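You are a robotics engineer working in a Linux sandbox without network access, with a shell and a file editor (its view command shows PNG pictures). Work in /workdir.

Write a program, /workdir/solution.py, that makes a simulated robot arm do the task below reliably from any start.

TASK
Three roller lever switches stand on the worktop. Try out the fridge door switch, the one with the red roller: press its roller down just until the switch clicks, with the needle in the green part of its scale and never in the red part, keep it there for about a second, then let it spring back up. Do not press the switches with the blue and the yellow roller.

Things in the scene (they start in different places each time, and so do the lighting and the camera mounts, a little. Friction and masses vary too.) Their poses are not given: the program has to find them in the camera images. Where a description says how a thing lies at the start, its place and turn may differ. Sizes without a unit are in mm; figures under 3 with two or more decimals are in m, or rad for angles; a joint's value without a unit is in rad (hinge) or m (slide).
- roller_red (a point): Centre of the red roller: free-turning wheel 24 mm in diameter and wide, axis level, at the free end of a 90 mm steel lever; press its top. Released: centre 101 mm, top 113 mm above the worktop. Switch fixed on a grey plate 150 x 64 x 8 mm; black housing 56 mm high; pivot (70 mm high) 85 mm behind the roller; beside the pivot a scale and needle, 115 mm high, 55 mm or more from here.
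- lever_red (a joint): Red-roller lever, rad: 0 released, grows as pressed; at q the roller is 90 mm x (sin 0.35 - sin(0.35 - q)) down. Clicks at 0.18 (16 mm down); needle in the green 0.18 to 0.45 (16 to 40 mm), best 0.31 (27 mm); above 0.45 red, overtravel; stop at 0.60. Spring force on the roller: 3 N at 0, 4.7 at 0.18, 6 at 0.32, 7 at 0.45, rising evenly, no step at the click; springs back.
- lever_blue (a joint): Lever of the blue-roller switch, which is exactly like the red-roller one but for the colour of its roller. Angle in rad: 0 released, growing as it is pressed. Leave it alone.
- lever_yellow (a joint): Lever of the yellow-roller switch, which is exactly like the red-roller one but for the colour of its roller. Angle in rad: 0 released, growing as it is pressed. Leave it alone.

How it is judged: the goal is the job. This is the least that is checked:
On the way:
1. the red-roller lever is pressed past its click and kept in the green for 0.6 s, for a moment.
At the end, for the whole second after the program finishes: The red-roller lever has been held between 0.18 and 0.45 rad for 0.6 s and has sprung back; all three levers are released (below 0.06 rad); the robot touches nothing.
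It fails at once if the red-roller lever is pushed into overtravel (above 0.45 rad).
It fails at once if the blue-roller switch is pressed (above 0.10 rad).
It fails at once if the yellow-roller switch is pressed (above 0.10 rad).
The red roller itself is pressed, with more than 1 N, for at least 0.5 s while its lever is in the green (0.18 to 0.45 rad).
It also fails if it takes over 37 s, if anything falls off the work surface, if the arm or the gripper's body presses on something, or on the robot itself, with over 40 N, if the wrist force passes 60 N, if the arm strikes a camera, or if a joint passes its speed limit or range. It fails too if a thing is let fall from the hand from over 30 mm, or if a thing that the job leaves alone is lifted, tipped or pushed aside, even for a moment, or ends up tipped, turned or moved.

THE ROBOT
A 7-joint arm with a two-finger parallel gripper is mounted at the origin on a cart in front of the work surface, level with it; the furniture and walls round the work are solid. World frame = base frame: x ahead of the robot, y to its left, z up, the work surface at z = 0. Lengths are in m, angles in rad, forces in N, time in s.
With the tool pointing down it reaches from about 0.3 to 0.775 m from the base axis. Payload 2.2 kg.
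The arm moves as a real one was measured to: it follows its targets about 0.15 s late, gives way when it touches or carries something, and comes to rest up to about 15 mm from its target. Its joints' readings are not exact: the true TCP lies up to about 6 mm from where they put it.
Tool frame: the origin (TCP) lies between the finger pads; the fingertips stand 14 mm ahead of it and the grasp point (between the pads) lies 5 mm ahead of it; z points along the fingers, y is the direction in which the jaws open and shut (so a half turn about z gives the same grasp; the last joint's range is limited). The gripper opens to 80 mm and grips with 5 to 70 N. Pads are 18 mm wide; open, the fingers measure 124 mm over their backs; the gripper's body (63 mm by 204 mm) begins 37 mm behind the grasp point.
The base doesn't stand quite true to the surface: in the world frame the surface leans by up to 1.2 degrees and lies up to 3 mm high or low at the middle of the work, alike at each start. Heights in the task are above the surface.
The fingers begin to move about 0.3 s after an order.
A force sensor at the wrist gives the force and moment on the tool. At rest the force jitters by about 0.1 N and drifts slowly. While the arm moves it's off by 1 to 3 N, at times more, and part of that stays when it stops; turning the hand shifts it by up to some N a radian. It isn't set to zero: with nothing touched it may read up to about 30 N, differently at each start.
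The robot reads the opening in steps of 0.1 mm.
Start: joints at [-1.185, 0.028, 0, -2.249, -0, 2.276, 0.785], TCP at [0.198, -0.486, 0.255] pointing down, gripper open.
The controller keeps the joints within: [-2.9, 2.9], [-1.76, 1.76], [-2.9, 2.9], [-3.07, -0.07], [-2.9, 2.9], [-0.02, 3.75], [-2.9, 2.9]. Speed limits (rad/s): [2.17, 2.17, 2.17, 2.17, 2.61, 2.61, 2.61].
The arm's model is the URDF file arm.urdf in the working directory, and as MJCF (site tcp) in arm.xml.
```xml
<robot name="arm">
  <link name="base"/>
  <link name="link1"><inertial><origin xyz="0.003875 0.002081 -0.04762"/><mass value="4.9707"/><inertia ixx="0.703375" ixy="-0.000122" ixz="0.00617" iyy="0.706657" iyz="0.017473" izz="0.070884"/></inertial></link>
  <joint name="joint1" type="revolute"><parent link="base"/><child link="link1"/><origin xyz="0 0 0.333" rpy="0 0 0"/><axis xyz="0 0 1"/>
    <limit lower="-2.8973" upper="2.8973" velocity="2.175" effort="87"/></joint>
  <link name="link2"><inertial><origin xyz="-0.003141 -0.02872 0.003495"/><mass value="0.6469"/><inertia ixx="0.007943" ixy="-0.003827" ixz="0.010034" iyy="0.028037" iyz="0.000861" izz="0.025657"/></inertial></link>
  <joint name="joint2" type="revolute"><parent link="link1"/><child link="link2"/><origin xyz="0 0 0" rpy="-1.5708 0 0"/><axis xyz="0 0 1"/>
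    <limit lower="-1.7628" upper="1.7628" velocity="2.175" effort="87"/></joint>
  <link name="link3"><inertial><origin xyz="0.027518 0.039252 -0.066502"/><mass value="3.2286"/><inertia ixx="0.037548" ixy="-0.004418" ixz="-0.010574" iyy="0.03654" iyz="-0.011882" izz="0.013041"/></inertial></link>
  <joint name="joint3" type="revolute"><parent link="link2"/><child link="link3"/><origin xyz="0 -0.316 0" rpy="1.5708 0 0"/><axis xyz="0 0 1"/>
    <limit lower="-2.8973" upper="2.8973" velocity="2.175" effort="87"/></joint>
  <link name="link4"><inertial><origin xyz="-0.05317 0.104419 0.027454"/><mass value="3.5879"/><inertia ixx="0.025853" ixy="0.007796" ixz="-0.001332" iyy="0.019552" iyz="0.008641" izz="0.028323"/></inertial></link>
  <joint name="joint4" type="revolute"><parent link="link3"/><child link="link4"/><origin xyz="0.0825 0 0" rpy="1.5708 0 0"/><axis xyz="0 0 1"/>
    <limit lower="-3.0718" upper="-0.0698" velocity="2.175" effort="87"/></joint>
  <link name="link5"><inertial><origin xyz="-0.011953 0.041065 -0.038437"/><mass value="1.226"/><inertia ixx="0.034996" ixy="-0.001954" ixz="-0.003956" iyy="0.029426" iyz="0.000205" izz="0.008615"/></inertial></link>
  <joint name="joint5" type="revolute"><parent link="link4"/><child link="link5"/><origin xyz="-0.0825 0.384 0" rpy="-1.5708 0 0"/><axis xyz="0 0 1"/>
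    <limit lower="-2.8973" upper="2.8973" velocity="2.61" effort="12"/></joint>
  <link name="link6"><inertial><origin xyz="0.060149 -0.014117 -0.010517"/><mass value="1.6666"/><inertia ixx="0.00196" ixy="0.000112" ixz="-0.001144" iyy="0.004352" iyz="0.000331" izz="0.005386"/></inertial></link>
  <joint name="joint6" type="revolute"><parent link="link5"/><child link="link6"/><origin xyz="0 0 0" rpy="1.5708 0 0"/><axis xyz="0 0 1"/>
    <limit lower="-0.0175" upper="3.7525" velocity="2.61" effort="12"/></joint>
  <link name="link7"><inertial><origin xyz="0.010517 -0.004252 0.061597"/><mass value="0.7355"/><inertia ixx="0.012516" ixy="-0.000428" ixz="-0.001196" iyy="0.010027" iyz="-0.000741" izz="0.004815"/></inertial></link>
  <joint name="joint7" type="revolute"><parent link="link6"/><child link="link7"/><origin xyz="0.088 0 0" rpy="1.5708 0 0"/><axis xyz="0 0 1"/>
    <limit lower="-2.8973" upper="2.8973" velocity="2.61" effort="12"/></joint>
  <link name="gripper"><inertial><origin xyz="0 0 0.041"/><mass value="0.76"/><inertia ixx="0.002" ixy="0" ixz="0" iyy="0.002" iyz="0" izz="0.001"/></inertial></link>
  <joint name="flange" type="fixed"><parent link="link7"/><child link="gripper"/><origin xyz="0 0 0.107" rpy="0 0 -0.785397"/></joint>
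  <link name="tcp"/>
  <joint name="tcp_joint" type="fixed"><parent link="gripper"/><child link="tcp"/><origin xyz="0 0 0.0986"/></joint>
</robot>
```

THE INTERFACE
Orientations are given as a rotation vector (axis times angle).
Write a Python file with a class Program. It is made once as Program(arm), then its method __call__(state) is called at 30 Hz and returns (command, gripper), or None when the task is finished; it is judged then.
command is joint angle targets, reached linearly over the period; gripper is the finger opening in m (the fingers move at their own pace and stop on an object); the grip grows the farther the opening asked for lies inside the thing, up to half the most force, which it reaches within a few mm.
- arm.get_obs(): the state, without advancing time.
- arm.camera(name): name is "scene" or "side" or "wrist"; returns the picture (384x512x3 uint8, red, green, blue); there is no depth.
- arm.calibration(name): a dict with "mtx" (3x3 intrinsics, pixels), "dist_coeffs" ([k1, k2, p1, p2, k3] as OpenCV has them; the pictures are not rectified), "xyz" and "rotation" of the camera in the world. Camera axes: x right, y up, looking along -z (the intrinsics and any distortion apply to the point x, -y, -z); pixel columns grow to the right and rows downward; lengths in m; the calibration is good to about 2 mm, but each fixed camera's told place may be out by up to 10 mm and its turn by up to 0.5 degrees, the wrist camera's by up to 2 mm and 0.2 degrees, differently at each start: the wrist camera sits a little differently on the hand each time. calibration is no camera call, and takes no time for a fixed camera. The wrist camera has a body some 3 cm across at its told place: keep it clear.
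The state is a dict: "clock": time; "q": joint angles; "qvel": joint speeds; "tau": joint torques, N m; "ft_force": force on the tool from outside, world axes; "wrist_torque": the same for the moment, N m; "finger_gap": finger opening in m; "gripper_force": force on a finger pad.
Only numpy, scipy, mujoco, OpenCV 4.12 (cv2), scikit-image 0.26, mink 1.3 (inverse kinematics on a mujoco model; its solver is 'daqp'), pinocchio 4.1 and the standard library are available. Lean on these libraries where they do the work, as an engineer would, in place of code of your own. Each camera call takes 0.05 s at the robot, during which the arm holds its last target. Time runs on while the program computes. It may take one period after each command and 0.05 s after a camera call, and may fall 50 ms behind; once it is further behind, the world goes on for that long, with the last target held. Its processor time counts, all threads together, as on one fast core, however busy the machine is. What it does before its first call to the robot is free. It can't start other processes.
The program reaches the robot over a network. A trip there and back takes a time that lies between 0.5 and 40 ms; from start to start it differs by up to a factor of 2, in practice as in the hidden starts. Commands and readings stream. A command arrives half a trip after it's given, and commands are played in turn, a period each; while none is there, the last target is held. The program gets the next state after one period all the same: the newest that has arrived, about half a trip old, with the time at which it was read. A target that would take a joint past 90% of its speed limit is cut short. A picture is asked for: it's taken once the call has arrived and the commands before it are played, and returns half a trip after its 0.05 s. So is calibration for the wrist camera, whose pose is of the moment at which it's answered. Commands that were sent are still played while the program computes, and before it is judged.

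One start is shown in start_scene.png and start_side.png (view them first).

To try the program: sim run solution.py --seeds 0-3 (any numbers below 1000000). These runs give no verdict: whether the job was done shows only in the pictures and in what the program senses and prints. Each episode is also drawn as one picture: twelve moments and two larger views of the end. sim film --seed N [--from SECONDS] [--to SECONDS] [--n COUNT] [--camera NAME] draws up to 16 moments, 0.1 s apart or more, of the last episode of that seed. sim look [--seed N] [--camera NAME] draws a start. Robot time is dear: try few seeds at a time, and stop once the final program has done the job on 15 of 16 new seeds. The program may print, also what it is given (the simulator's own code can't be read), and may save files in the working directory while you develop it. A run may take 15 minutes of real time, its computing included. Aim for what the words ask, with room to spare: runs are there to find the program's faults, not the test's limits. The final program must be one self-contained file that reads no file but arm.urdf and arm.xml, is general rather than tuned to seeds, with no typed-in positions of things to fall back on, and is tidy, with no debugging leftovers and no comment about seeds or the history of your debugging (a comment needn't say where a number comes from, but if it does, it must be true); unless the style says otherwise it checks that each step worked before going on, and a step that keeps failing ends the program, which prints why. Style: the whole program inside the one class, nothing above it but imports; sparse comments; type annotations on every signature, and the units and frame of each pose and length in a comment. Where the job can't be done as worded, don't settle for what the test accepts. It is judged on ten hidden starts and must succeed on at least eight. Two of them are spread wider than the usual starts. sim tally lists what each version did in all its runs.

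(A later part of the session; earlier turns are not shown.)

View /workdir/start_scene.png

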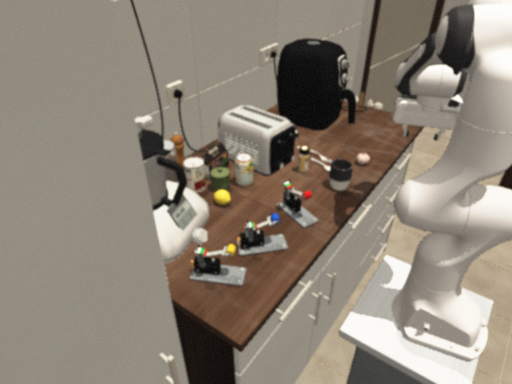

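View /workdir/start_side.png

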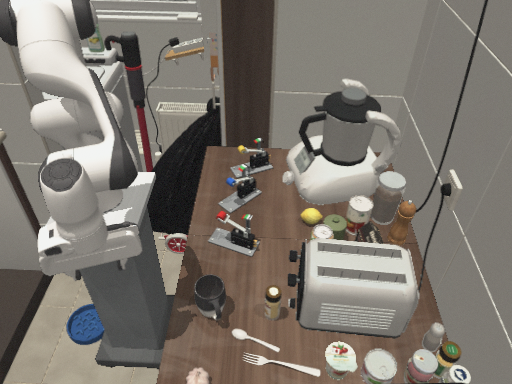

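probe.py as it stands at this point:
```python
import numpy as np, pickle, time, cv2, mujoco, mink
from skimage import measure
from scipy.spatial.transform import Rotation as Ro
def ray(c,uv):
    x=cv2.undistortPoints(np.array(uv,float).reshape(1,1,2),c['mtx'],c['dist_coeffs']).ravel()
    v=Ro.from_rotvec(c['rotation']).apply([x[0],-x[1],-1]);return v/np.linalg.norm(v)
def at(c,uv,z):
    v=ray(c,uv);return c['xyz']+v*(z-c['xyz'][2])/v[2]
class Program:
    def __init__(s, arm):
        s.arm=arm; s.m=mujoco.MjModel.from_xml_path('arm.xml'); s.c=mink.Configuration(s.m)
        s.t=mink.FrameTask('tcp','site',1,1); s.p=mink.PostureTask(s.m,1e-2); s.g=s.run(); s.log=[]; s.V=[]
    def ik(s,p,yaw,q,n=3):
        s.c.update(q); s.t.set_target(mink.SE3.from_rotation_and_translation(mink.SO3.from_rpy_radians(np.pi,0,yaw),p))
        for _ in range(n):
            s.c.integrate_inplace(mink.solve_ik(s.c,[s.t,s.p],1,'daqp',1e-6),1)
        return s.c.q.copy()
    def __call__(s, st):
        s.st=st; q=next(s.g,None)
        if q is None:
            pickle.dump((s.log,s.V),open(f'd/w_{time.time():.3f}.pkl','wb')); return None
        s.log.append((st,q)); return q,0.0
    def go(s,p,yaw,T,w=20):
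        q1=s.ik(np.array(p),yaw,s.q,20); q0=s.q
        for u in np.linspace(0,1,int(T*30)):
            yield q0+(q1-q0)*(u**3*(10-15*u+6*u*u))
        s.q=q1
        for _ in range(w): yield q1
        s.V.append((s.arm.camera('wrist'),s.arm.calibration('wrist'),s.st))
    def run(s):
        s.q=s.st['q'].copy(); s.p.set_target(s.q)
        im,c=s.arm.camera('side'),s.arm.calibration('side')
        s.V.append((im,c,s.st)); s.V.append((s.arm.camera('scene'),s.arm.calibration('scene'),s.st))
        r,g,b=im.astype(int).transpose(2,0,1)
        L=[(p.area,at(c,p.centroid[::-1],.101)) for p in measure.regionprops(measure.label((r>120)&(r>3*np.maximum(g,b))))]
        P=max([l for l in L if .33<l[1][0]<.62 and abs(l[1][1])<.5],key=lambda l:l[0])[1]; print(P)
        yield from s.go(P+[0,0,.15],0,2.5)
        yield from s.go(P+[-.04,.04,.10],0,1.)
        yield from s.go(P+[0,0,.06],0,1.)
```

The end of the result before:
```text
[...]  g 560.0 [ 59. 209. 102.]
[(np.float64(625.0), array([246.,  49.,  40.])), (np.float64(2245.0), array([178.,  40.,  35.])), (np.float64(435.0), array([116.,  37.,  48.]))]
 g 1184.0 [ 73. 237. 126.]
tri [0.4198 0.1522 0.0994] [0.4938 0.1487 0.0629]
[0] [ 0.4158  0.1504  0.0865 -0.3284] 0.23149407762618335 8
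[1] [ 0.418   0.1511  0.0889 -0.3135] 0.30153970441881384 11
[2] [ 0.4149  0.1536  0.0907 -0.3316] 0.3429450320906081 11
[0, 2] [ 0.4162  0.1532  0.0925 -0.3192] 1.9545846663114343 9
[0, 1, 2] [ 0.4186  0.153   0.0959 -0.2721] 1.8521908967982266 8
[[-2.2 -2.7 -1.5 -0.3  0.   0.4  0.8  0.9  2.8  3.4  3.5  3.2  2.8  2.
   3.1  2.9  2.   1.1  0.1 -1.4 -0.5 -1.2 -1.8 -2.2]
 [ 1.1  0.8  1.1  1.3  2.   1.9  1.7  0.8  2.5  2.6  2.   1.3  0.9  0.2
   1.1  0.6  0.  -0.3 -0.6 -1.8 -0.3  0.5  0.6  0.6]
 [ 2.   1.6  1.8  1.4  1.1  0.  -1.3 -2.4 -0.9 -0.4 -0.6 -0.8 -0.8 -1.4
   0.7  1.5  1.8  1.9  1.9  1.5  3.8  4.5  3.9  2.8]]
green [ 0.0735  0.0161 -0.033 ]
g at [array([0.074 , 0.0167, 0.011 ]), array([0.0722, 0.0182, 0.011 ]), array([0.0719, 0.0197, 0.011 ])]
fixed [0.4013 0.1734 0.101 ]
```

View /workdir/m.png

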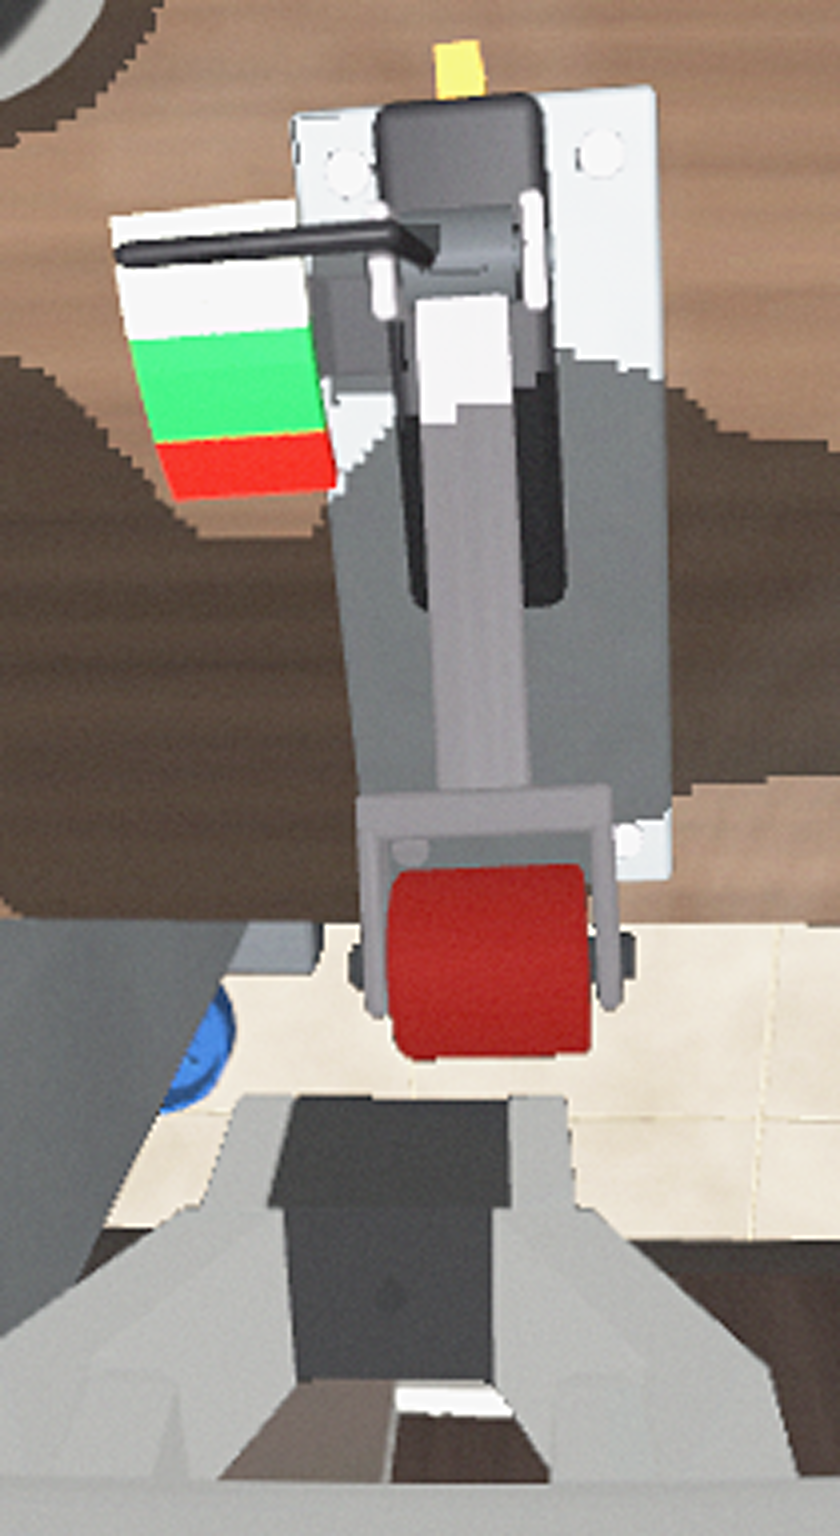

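```bash
cd /workdir; for s in $(seq 4 19); do sim look --seed $s --camera side >/dev/null; done; python -c "
import cv2,numpy as np,glob,re
F=sorted(glob.glob('pics/look_*'),key=lambda f:int(re.findall(r'\d+',f)[0]))[-16:]
I=[cv2.resize(cv2.imread(f)[90:370,150:400],None,fx=1.8,fy=1.8) for f in F]
cv2.imwrite('m.png',np.vstack([np.hstack(I[i:i+4]) for i in range(0,16,4)]))
"
cat > fit2.py <<'E'
exec(open('fit.py').read().split('for f in')[0])
def outline(im,b):
    x=im.astype(float);red=x[...,0]-np.maximum(x[...,1],x[...,2])
    lev=np.median(red[tuple(b.coords.T)]);r0,c0,r1,c1=b.bbox
    C=max(measure.find_contours(red[r0-4:r1+4,c0-4:c1+4],lev*.5),key=len)
    return (C+[r0-4,c0-4])[:,::-1]
for f in sorted(glob.glob('d/w_*')):
  L,V=pickle.load(open(f,'rb'));O=[]
  for im,c,st in V[2:]:
    b=max(blobs(im,0,2.2),key=lambda p:p.area);O.append((c,outline(im,b)))
  P=tri(*[(c,b.mean(0)) for c,b in O])
  def res(x,O):
    W=x[:3]+Ro.from_euler('z',x[3]).apply(RIM)
    return np.concatenate([(proj(c,W)@DIR.T).max(0)-(b@DIR.T).max(0) for c,b in O])
  for S in ([0],[1],[2],[0,2],[0,1,2]):
    r=least_squares(res,np.r_[P,0],args=([O[i] for i in S],),loss='soft_l1',x_scale=[1e-3]*3+[.05]);print(S,r.x,np.sqrt(np.mean(r.fun**2)),r.nfev)
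D=pickle.load(open(sorted(glob.glob('d/p_*'))[1],'rb'));S=D['side'][1];C=D['scene'][1]
print('mug',tri((S,(207,310)),(C,(345,150))),'spice',tri((S,(291,293)),(C,(292,142))),'toaster',tri((S,(315,238)),(C,(258,131))),'knob',tri((S,(293,172)),(C,(192,243))),'handle',tri((S,(307,110)),(C,(170,165))))
E
python fit2.py
```

View /workdir/m.png

```text
[0] [ 0.3648 -0.4042  0.0912  0.073 ] 0.22759063031546362 9
[1] [ 0.3682 -0.4034  0.0941  0.0718] 0.2094564772527782 10
[2] [ 0.3665 -0.4021  0.0958  0.0784] 0.3584767590114793 9
[0, 2] [ 0.3661 -0.4026  0.095   0.076 ] 1.1893091033964034 20
[0, 1, 2] [ 0.3682 -0.4026  0.0983  0.0781] 1.4019370915868292 17
[0] [ 0.416   0.1505  0.0874 -0.3296] 0.22803795765681192 9
[1] [ 0.4178  0.1509  0.0878 -0.3201] 0.19107702970985743 11
[2] [ 0.4149  0.1536  0.091  -0.3258] 0.24934805957105613 10
[0, 2] [ 0.4163  0.1532  0.0928 -0.3178] 1.903554143579209 10
[0, 1, 2] [ 0.4185  0.153   0.0959 -0.3062] 1.8217350873954148 11
mug [ 0.3999 -0.4735  0.0924] spice [ 0.6005 -0.4256  0.0948] toaster [ 0.6696 -0.308   0.1707] knob [0.6286 0.1469 0.0036] handle [0.6648 0.1406 0.2658]
```

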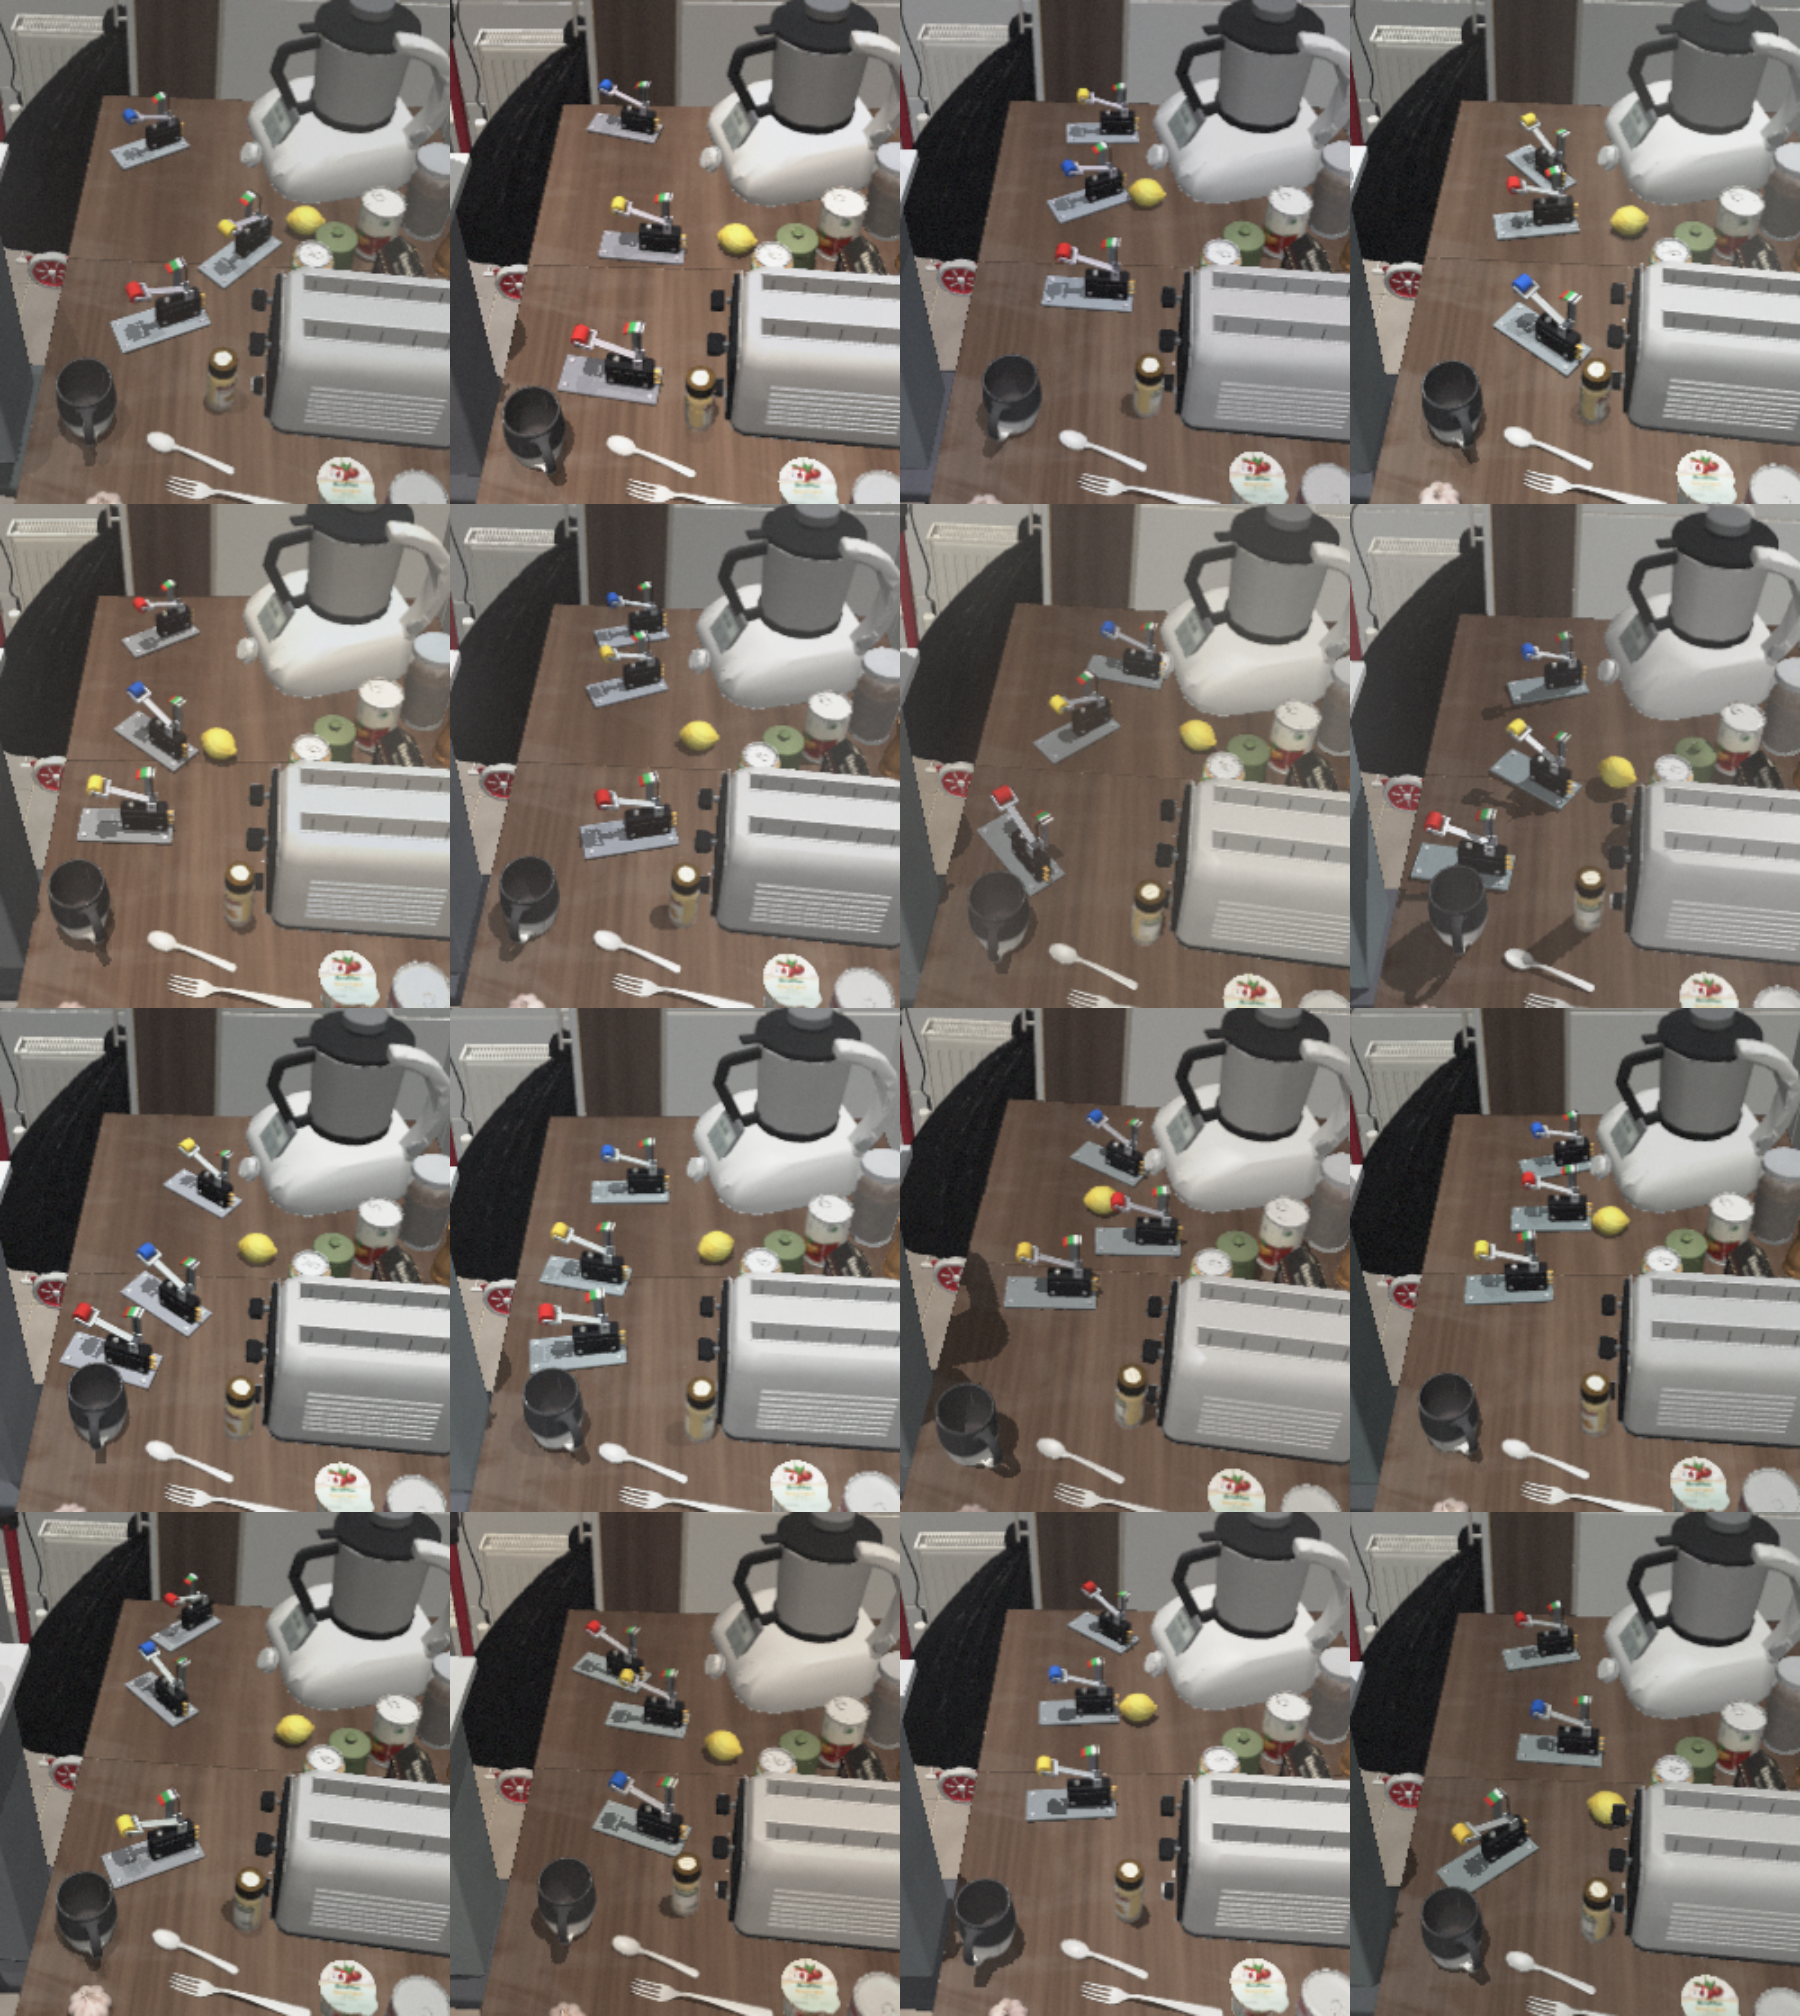

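```bash
cd /workdir; cat > solution.py <<'E'
from collections import deque
from itertools import product
from typing import Any, Generator, Iterator, Optional

import cv2
import mink
import mujoco
import numpy as np
from scipy.optimize import least_squares
from scipy.spatial.transform import Rotation
from skimage import measure


class Program:
    """Presses the red roller with the shut fingertips, reading the needle with the wrist camera.

    Lengths are in m, angles in rad, forces in N, times in s.
    A pose is [x, y, z, yaw] in the world frame. The switch frame has its origin at the centre of
    the released roller, x level towards the pivot, z up. The tool points down, its x along yaw.
    A view is a camera's calibration (pose in the world frame) with its picture under "image".
    """

    PERIOD = 1 / 30
    ROLLER_HEIGHT = 0.101  # m, centre above the worktop
    ROLLER_RADIUS = 0.012  # m, also half its width
    LEVER_LENGTH = 0.090  # m
    LEVER_SLOPE = 0.35  # rad above level when released
    SCALE_RADIUS = 0.042  # m about the pivot
    GREEN_CENTRE = np.array([0.073, 0.021, 0.009])  # m, switch frame
    RELEASED, TOUCH, CLICK, BEST, RED = 0.06, 0.10, 0.18, 0.31, 0.45  # rad of the lever
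    FINGERTIP = 0.014  # m ahead of the TCP
    OPENING = 0.003  # m between the pads
    SURVEY_GAP = 0.125  # m from the roller's top up to the fingertips
    HOVER_GAP = 0.050  # m, likewise
    FORCE_LIMIT = 15.0  # N
    LAST_START = 24.0  # s on the clock, the latest at which a try may begin

    def __init__(self, arm: Any) -> None:
        self.arm = arm
        model = mujoco.MjModel.from_xml_path("arm.xml")
        self.kinematics = mink.Configuration(model)
        self.limits = [mink.ConfigurationLimit(model)]
        self.tool_task = mink.FrameTask("tcp", "site", position_cost=1.0, orientation_cost=1.0)
        self.elbow_task = mink.PostureTask(model, cost=[0, 0, 0.05, 0, 0, 0, 0])
        self.elbow_task.set_target(np.zeros(7))
        self.state: dict = {}
        self.pose = np.zeros(4)  # wanted TCP pose, world frame
        self.joints = np.zeros(7)  # rad, wanted joint angles
        self.trim = np.zeros(7)  # rad, added to the targets against friction and sag
        self.history: deque = deque(maxlen=7)  # wanted joint angles over the arm's lag
        self.forces: deque = deque(maxlen=5)  # N, world frame
        self.tare: Optional[np.ndarray] = None  # N, world frame; set while the force is guarded
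        self.steps = self.run()

    def __call__(self, state: dict) -> Optional[tuple[np.ndarray, float]]:
        self.state = state
        self.forces.append(state["ft_force"])
        command = next(self.steps, None)
        return None if command is None else (command, self.OPENING)

    # The job

    def run(self) -> Iterator[np.ndarray]:
        self.joints = np.array(self.state["q"])
        for attempt in range(3):
            try:
                switch = yield from self.locate(attempt)
                yield from self.try_switch(switch)
                return
            except RuntimeError as error:
                print(f"Try {attempt + 1} failed: {error}")
            if self.state["clock"] > self.LAST_START:
                break
        print("Giving up: the red switch could not be tried out.")

    def locate(self, attempt: int) -> Generator[np.ndarray, None, np.ndarray]:
        """Returns the switch's pose (world frame), with the fingertips hovering over its roller."""
        places = self.roller_candidates([self.view("scene"), self.view("side")])
        if not places:
            raise RuntimeError("the fixed cameras see no red roller")
        switch = np.array([*places[attempt % len(places)][:2], self.ROLLER_HEIGHT, 0.0])
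        yield from self.travel(self.tool_pose(switch, gap=self.SURVEY_GAP))
        switch = self.fit_switch(self.view("wrist"), switch[:3])
        switch[2] = self.ROLLER_HEIGHT
        yield from self.travel(self.tool_pose(switch, gap=self.HOVER_GAP))
        yield from self.settle()
        switch = self.fit_switch(self.view("wrist"), switch[:3])
        yield from self.glide(self.tool_pose(switch, gap=self.HOVER_GAP / 4), 1.0)
        yield from self.settle()
        return switch

    def try_switch(self, switch: np.ndarray) -> Iterator[np.ndarray]:
        """Presses, holds and releases the switch (pose in the world frame)."""
        self.tare = np.mean(self.forces, axis=0)
        failure = None
        try:
            yield from self.touch(switch)
            yield from self.press(switch)
        except RuntimeError as error:
            failure = error
        self.tare = None
        yield from self.glide(self.tool_pose(switch, gap=self.HOVER_GAP / 4), 1.0)
        yield from self.glide(self.tool_pose(switch, gap=self.HOVER_GAP), 0.7)
        yield from self.wait(0.5)
        if failure:
            raise failure
        angle = self.read_needle(switch)
        if angle > self.RELEASED:
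            raise RuntimeError(f"the lever has not sprung back (needle at {angle:.2f} rad)")
        print("The lever has sprung back.")

    def touch(self, switch: np.ndarray) -> Iterator[np.ndarray]:
        """Moves the lever short of its click and corrects the switch's height (world frame)."""
        for _ in range(3):
            yield from self.glide(self.tool_pose(switch, angle=self.TOUCH), 1.0)
            yield from self.settle()
            angle = self.read_needle(switch)
            if angle > self.TOUCH / 2:
                self.correct_height(switch, angle)
                return
            switch[2] -= 0.005  # m
        raise RuntimeError("the fingertips do not move the lever")

    def press(self, switch: np.ndarray) -> Iterator[np.ndarray]:
        """Brings the needle to mid green and keeps it there; switch is a world-frame pose."""
        yield from self.glide(self.tool_pose(switch, angle=self.BEST), 0.8)
        for _ in range(3):
            angles = []
            for _ in range(3):
                yield from self.wait(0.2)
                angles.append(self.read_needle(switch))
                if angles[-1] > self.RED - 0.04:
                    raise RuntimeError("the needle is close to the red")
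            if min(angles) > self.CLICK + 0.04:
                print(f"Held in the green at {min(angles):.2f} to {max(angles):.2f} rad, "
                      f"pressing with {self.contact_force()[2]:.1f} N.")
                return
            if angles[-1] < self.RELEASED:
                raise RuntimeError("the roller has slipped from under the fingertips")
            self.correct_height(switch, angles[-1])
            yield from self.glide(self.tool_pose(switch, angle=self.BEST), 0.5)
        raise RuntimeError("the needle does not stay in the green")

    def correct_height(self, switch: np.ndarray, angle: float) -> None:
        """Shifts the switch (world frame) so that the TCP's height agrees with the lever angle."""
        switch[2] += self.tcp()[2] - self.tool_pose(switch, angle=angle)[2]

    # Geometry

    def from_switch(self, switch: np.ndarray, points: np.ndarray) -> np.ndarray:
        """Takes points (m) from the switch frame to the world frame."""
        return switch[:3] + Rotation.from_euler("z", switch[3]).apply(points)

    def pivot(self) -> np.ndarray:
        """The lever's pivot (m, switch frame)."""
        return self.LEVER_LENGTH * np.array([np.cos(self.LEVER_SLOPE), 0, -np.sin(self.LEVER_SLOPE)])

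    def tool_pose(self, switch: np.ndarray, angle: float = 0.0, gap: float = 0.0) -> np.ndarray:
        """TCP pose (world frame) with the fingertips gap (m) over the roller at a lever angle."""
        slope = self.LEVER_SLOPE - angle
        point = self.pivot() + self.LEVER_LENGTH * np.array([-np.cos(slope), 0, np.sin(slope)])
        point[2] += self.ROLLER_RADIUS + self.FINGERTIP + gap
        return np.append(self.from_switch(switch, point), switch[3])

    # Motion

    def tcp(self) -> np.ndarray:
        """The TCP's place (m, world frame) by the joint readings."""
        self.kinematics.update(self.state["q"])
        return self.kinematics.get_transform_frame_to_world("tcp", "site").translation()

    def contact_force(self) -> np.ndarray:
        """Smoothed force on the tool since the tare (N, world frame)."""
        return np.mean(self.forces, axis=0) - self.tare

    def solve(self, pose: np.ndarray, rounds: int) -> np.ndarray:
        """Joint angles for a TCP pose (world frame)."""
        down = mink.SO3.from_rpy_radians(np.pi, 0.0, pose[3])
        self.tool_task.set_target(mink.SE3.from_rotation_and_translation(down, pose[:3]))
        self.kinematics.update(self.joints)
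        for _ in range(rounds):
            step = mink.solve_ik(self.kinematics, [self.tool_task, self.elbow_task], 1.0, "daqp",
                                 damping=1e-4, limits=self.limits)
            self.kinematics.integrate_inplace(step, 1.0)
        if np.linalg.norm(self.tool_task.compute_error(self.kinematics)) > 0.005:
            raise RuntimeError("the roller is out of reach")
        return self.kinematics.q.copy()

    def command(self, trimming: bool) -> np.ndarray:
        """The next joint targets; trimming integrates the error left after the arm's lag."""
        if self.tare is not None and np.linalg.norm(self.contact_force()) > self.FORCE_LIMIT:
            raise RuntimeError("the tool meets more force than the switch can give")
        self.history.append(self.joints)
        if trimming:
            error = self.history[0] - self.state["q"]
            self.trim = np.clip(self.trim + 2.5 * self.PERIOD * error, -0.04, 0.04)
        return self.joints + self.trim

    def ramp(self, duration: float) -> np.ndarray:
        """Minimum-jerk progress from 0 to 1, one value a period."""
        u = np.linspace(0, 1, round(duration / self.PERIOD) + 1)[1:]
        return u**3 * (10 - 15 * u + 6 * u**2)

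    def travel(self, pose: np.ndarray) -> Iterator[np.ndarray]:
        """Moves in joint space to a TCP pose (world frame) and comes to rest."""
        start, goal = self.joints, self.solve(pose, rounds=25)
        for share in self.ramp(1.0 + np.abs(goal - start).max()):
            self.joints = start + share * (goal - start)
            yield self.command(trimming=False)
        self.pose = pose
        yield from self.wait(0.5, trimming=False)

    def glide(self, pose: np.ndarray, duration: float) -> Iterator[np.ndarray]:
        """Moves in a straight line to a nearby TCP pose (world frame)."""
        start = self.pose
        for share in self.ramp(duration):
            self.pose = start + share * (pose - start)
            self.joints = self.solve(self.pose, rounds=2)
            yield self.command(trimming=True)

    def wait(self, duration: float, trimming: bool = True) -> Iterator[np.ndarray]:
        for _ in range(round(duration / self.PERIOD)):
            yield self.command(trimming)

    def settle(self) -> Iterator[np.ndarray]:
        """Waits until the TCP rests at its wanted place."""
        yield from self.wait(0.4)
        for _ in range(10):
            miss = np.linalg.norm(self.tcp() - self.pose[:3])  # m
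            if miss < 0.0015 and np.abs(self.state["qvel"]).max() < 0.02:
                return
            yield from self.wait(0.1)
        if miss > 0.005:
            raise RuntimeError(f"the arm rests {miss * 1000:.0f} mm from its target")

    # Vision

    def view(self, name: str) -> dict:
        return {"image": self.arm.camera(name), **self.arm.calibration(name)}

    def project(self, view: dict, points: np.ndarray) -> np.ndarray:
        """Pixels (column, row) of points (m, world frame)."""
        local = Rotation.from_rotvec(view["rotation"]).inv().apply(points - view["xyz"]) * [1, -1, -1]
        pixels, _ = cv2.projectPoints(local.reshape(-1, 3), np.zeros(3), np.zeros(3),
                                      view["mtx"], view["dist_coeffs"])
        return pixels.reshape(-1, 2)

    def colour_mask(self, image: np.ndarray, channel: int) -> np.ndarray:
        """Pixels that are strongly red (channel 0) or green (channel 1)."""
        rest = np.maximum(image[..., channel - 1], image[..., channel + 1])
        return (image[..., channel] > 50) & (image[..., channel] > (2.2, 1.3)[channel] * rest)

    def blobs(self, view: dict, channel: int, height: float) -> list[dict]:
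        """Colour patches, each with its place (m, world frame) and area (m^2) if at that height."""
        found = []
        for region in measure.regionprops(measure.label(self.colour_mask(view["image"], channel))):
            if region.area < 3:
                continue
            pixel = np.array([[region.centroid[::-1]]])
            x, y = cv2.undistortPoints(pixel, view["mtx"], view["dist_coeffs"]).ravel()
            ray = Rotation.from_rotvec(view["rotation"]).apply([x, -y, -1.0])
            if ray[2] < -0.1:
                depth = (height - view["xyz"][2]) / ray[2]  # m along the camera's axis
                found.append({"place": view["xyz"] + depth * ray, "region": region,
                              "area": region.area * (depth / view["mtx"][0, 0]) ** 2})
        return found

    def roller_candidates(self, views: list[dict]) -> list[np.ndarray]:
        """Likely places of the red roller (m, world frame) from the two fixed views, best first."""
        face = (2 * self.ROLLER_RADIUS) ** 2  # m^2
        seen, beside_scale = [], []
        for view in views:
            reds = [blob for blob in self.blobs(view, 0, self.ROLLER_HEIGHT)
                    if 0.3 < blob["area"] / face < 2.0 and blob["place"][0] > 0
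                    and 0.3 < np.linalg.norm(blob["place"][:2]) < 0.775]
            greens = [blob for blob in self.blobs(view, 1, self.ROLLER_HEIGHT + self.GREEN_CENTRE[2])
                      if blob["area"] < face]
            seen.append(reds)
            beside_scale += [red for red in reds if any(
                0.06 < np.linalg.norm(red["place"] - green["place"]) < 0.095 for green in greens)]
        # Only a thing at the roller's height lands on the same place from both cameras.
        agreed = [(a["area"] + b["area"], (a["place"] + b["place"]) / 2) for a, b in product(*seen)
                  if np.linalg.norm(a["place"] - b["place"]) < 0.06]
        ranked = agreed or [(blob["area"], blob["place"]) for blob in beside_scale]
        return [ranked[i][1] for i in np.argsort([-area for area, _ in ranked])]

    def fit_switch(self, view: dict, near: np.ndarray) -> np.ndarray:
        """The switch's pose from a wrist view, given the roller's rough place (m, world frame)."""
        face = (2 * self.ROLLER_RADIUS) ** 2  # m^2
        reds = [blob for blob in self.blobs(view, 0, near[2])
                if 0.6 < blob["area"] / face < 1.9 and np.linalg.norm(blob["place"] - near) < 0.05]
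        if not reds:
            raise RuntimeError("the wrist camera sees no red roller")
        roller = reds[np.argmin([np.linalg.norm(blob["place"] - near) for blob in reds])]
        poses, misses = [], []
        for green in self.blobs(view, 1, near[2] + self.GREEN_CENTRE[2]):
            offset = green["place"] - roller["place"]  # m, world frame
            mismatch = abs(np.linalg.norm(offset) - np.linalg.norm(self.GREEN_CENTRE))
            if green["area"] < 0.15 * face or mismatch > 0.015:
                continue
            yaw = np.arctan2(offset[1], offset[0]) - np.arctan2(*self.GREEN_CENTRE[1::-1])
            pose, error = self.fit_roller(view, roller["region"], np.append(roller["place"], yaw))
            if error < 1.5 and abs(pose[2] - self.ROLLER_HEIGHT) < 0.03 and abs(pose[3] - yaw) < 0.25:
                poses.append(pose)
                misses.append(error + 5 * abs(pose[3] - yaw))
        if not poses:
            raise RuntimeError("the red patch is not a roller with a scale behind it")
        return poses[np.argmin(misses)]

    def fit_roller(self, view: dict, region: Any, guess: np.ndarray) -> tuple[np.ndarray, float]:
        """Fits a cylinder to a patch's outline: switch pose (world frame), rms error (pixels)."""
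        turn = np.linspace(0, 2 * np.pi, 36, endpoint=False)
        circle = np.column_stack([np.cos(turn), np.sin(turn)])
        rims = self.ROLLER_RADIUS * np.vstack(  # m, switch frame
            [np.insert(circle, 1, side, axis=1) for side in (-1, 1)])
        extent = (region.coords[:, ::-1] @ circle.T).max(axis=0) + 0.5

        def residuals(pose: np.ndarray) -> np.ndarray:
            return (self.project(view, self.from_switch(pose, rims)) @ circle.T).max(axis=0) - extent

        fit = least_squares(residuals, guess, loss="soft_l1", x_scale=[1e-3, 1e-3, 1e-3, 0.05],
                            max_nfev=20)
        return fit.x, float(np.sqrt(np.mean(fit.fun**2)))

    def read_needle(self, switch: np.ndarray) -> float:
        """The lever's angle, read against the edge of the scale's red band (switch: world frame)."""
        view = self.view("wrist")
        angles = np.arange(-0.25, 0.75, 0.005)
        across = self.GREEN_CENTRE[1] + np.arange(-0.016, 0.016, 0.001)  # m, y in the switch frame
        a, y = np.meshgrid(angles, across, indexing="ij")
        arc = self.pivot() + np.column_stack(  # m, switch frame
            [-self.SCALE_RADIUS * np.sin(a.ravel()), y.ravel(), self.SCALE_RADIUS * np.cos(a.ravel())])
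        pixels = self.project(view, self.from_switch(switch, arc)).reshape(*a.shape, 2)
        unrolled = cv2.remap(view["image"], pixels.astype(np.float32), None, cv2.INTER_LINEAR,
                             borderMode=cv2.BORDER_REPLICATE)
        columns = np.flatnonzero(self.colour_mask(unrolled, 0).sum(axis=0) > 10)
        if len(columns) < 8:
            raise RuntimeError("the scale is not in view")
        profile = np.median(unrolled[:, columns[2:-2]], axis=1)
        angles += self.RED - angles[np.argmax(self.colour_mask(profile, 0))]
        on_scale = (angles > -0.08) & (angles < self.RED + 0.1)
        angles, brightness = angles[on_scale], profile[on_scale].max(axis=1)
        darkest, usual = brightness.min(), np.median(brightness)
        if darkest > 0.6 * usual:
            raise RuntimeError("the needle cannot be made out")
        return float(np.median(angles[brightness < darkest + 0.3 * (usual - darkest)]))
E
cat > wrap.txt <<'E'

import pickle, time
Base=Program
class Program(Base):
    def __init__(s,arm):
        Base.__init__(s,arm); s.L=[]; s.V=[]; s.N=[]
    def __call__(s,st):
        r=Base.__call__(s,st)
        if r is None:
            tag=f'{time.time():.3f}'; print('log',tag); pickle.dump((s.L,s.V,s.N),open(f'd/r_{tag}.pkl','wb'))
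        else: s.L.append((st,r[0],s.pose.copy(),s.tare))
        return r
    def view(s,n):
        v=Base.view(s,n); s.V.append((n,v,s.state)); return v
    def roller_candidates(s,v):
        r=Base.roller_candidates(s,v); print('cand',np.round(r,3).tolist()); return r
    def fit_roller(s,v,reg,g):
        r=Base.fit_roller(s,v,reg,g); print(f"{s.state['clock']:.1f} fit",g.round(4),r[0].round(4),round(r[1],2)); return r
    def read_needle(s,sw):
        s.N.append((len(s.V),sw.copy())); a=Base.read_needle(s,sw)
        print(f"{s.state['clock']:.1f} needle {a:.3f} zsw {sw[2]:.4f} implied {sw[2]+s.tcp()[2]-s.tool_pose(sw,angle=a)[2]:.4f} err",((s.tcp()-s.pose[:3])*1e3).round(1),None if s.tare is None else s.contact_force().round(1)); return a
E
python - <<'E'
import pickle,glob,numpy as np,time
from solution import Program
P=Program(None)
for f in sorted(glob.glob('d/w_*')):
    L,V=pickle.load(open(f,'rb'));W=[{'image':v[0],**v[1]} for v in V]
    t=time.time();c=P.roller_candidates(W[:2]);print(c,time.time()-t)
    t=time.time();s=P.fit_switch(W[2],c[0]);print(s,time.time()-t);s[2]=.101;s=P.fit_switch(W[4],s[:3]);print(s)
    P.view=lambda n:W[4];t=time.time();print(P.read_needle(s),time.time()-t)
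P.joints=np.array([-1.185, 0.028, 0, -2.249, -0, 2.276, 0.785])
for x in (.33,.45,.6):
  for y in (-.45,0,.35):
    try: print(x,y,P.solve(np.array([x,y,.252,0]),25).round(2))
    except RuntimeError as e: print(x,y,e)
E
```

```text
[array([ 0.37330609, -0.40292373,  0.101     ])] 0.09678792953491211
[ 0.36527602 -0.40423543  0.09283566  0.064985  ] 0.024073362350463867
[ 0.36684789 -0.40209414  0.09621802  0.06995365]
-0.010000000000000397 0.0042955875396728516
[array([0.41188041, 0.16940297, 0.101     ])] 0.017911195755004883
[ 0.41676719  0.15052873  0.08940173 -0.31861976] 0.015984058380126953
[ 0.41556418  0.15368089  0.09195818 -0.31861891]
-0.02250000000000041 0.003070831298828125
0.33 -0.45 [-0.94  0.12  0.   -2.13 -0.    2.26 -0.15]
0.33 0 [-0.   -0.58 -0.   -2.85 -0.    2.27  0.79]
0.33 0.35 [ 0.81 -0.09 -0.   -2.4  -0.    2.31  1.6 ]
0.45 -0.45 [-0.79  0.34 -0.   -1.82 -0.    2.16 -0.  ]
0.45 0 [-0.   -0.18  0.   -2.5  -0.    2.32  0.79]
0.45 0.35 [ 0.66  0.16 -0.   -2.09 -0.    2.24  1.45]
0.6 -0.45 [-0.64  0.73 -0.   -1.19 -0.    1.92  0.14]
0.6 0 [-0.    0.24  0.   -1.97 -0.    2.21  0.79]
0.6 0.35 [ 0.53  0.52  0.   -1.54 -0.    2.06  1.31]
```

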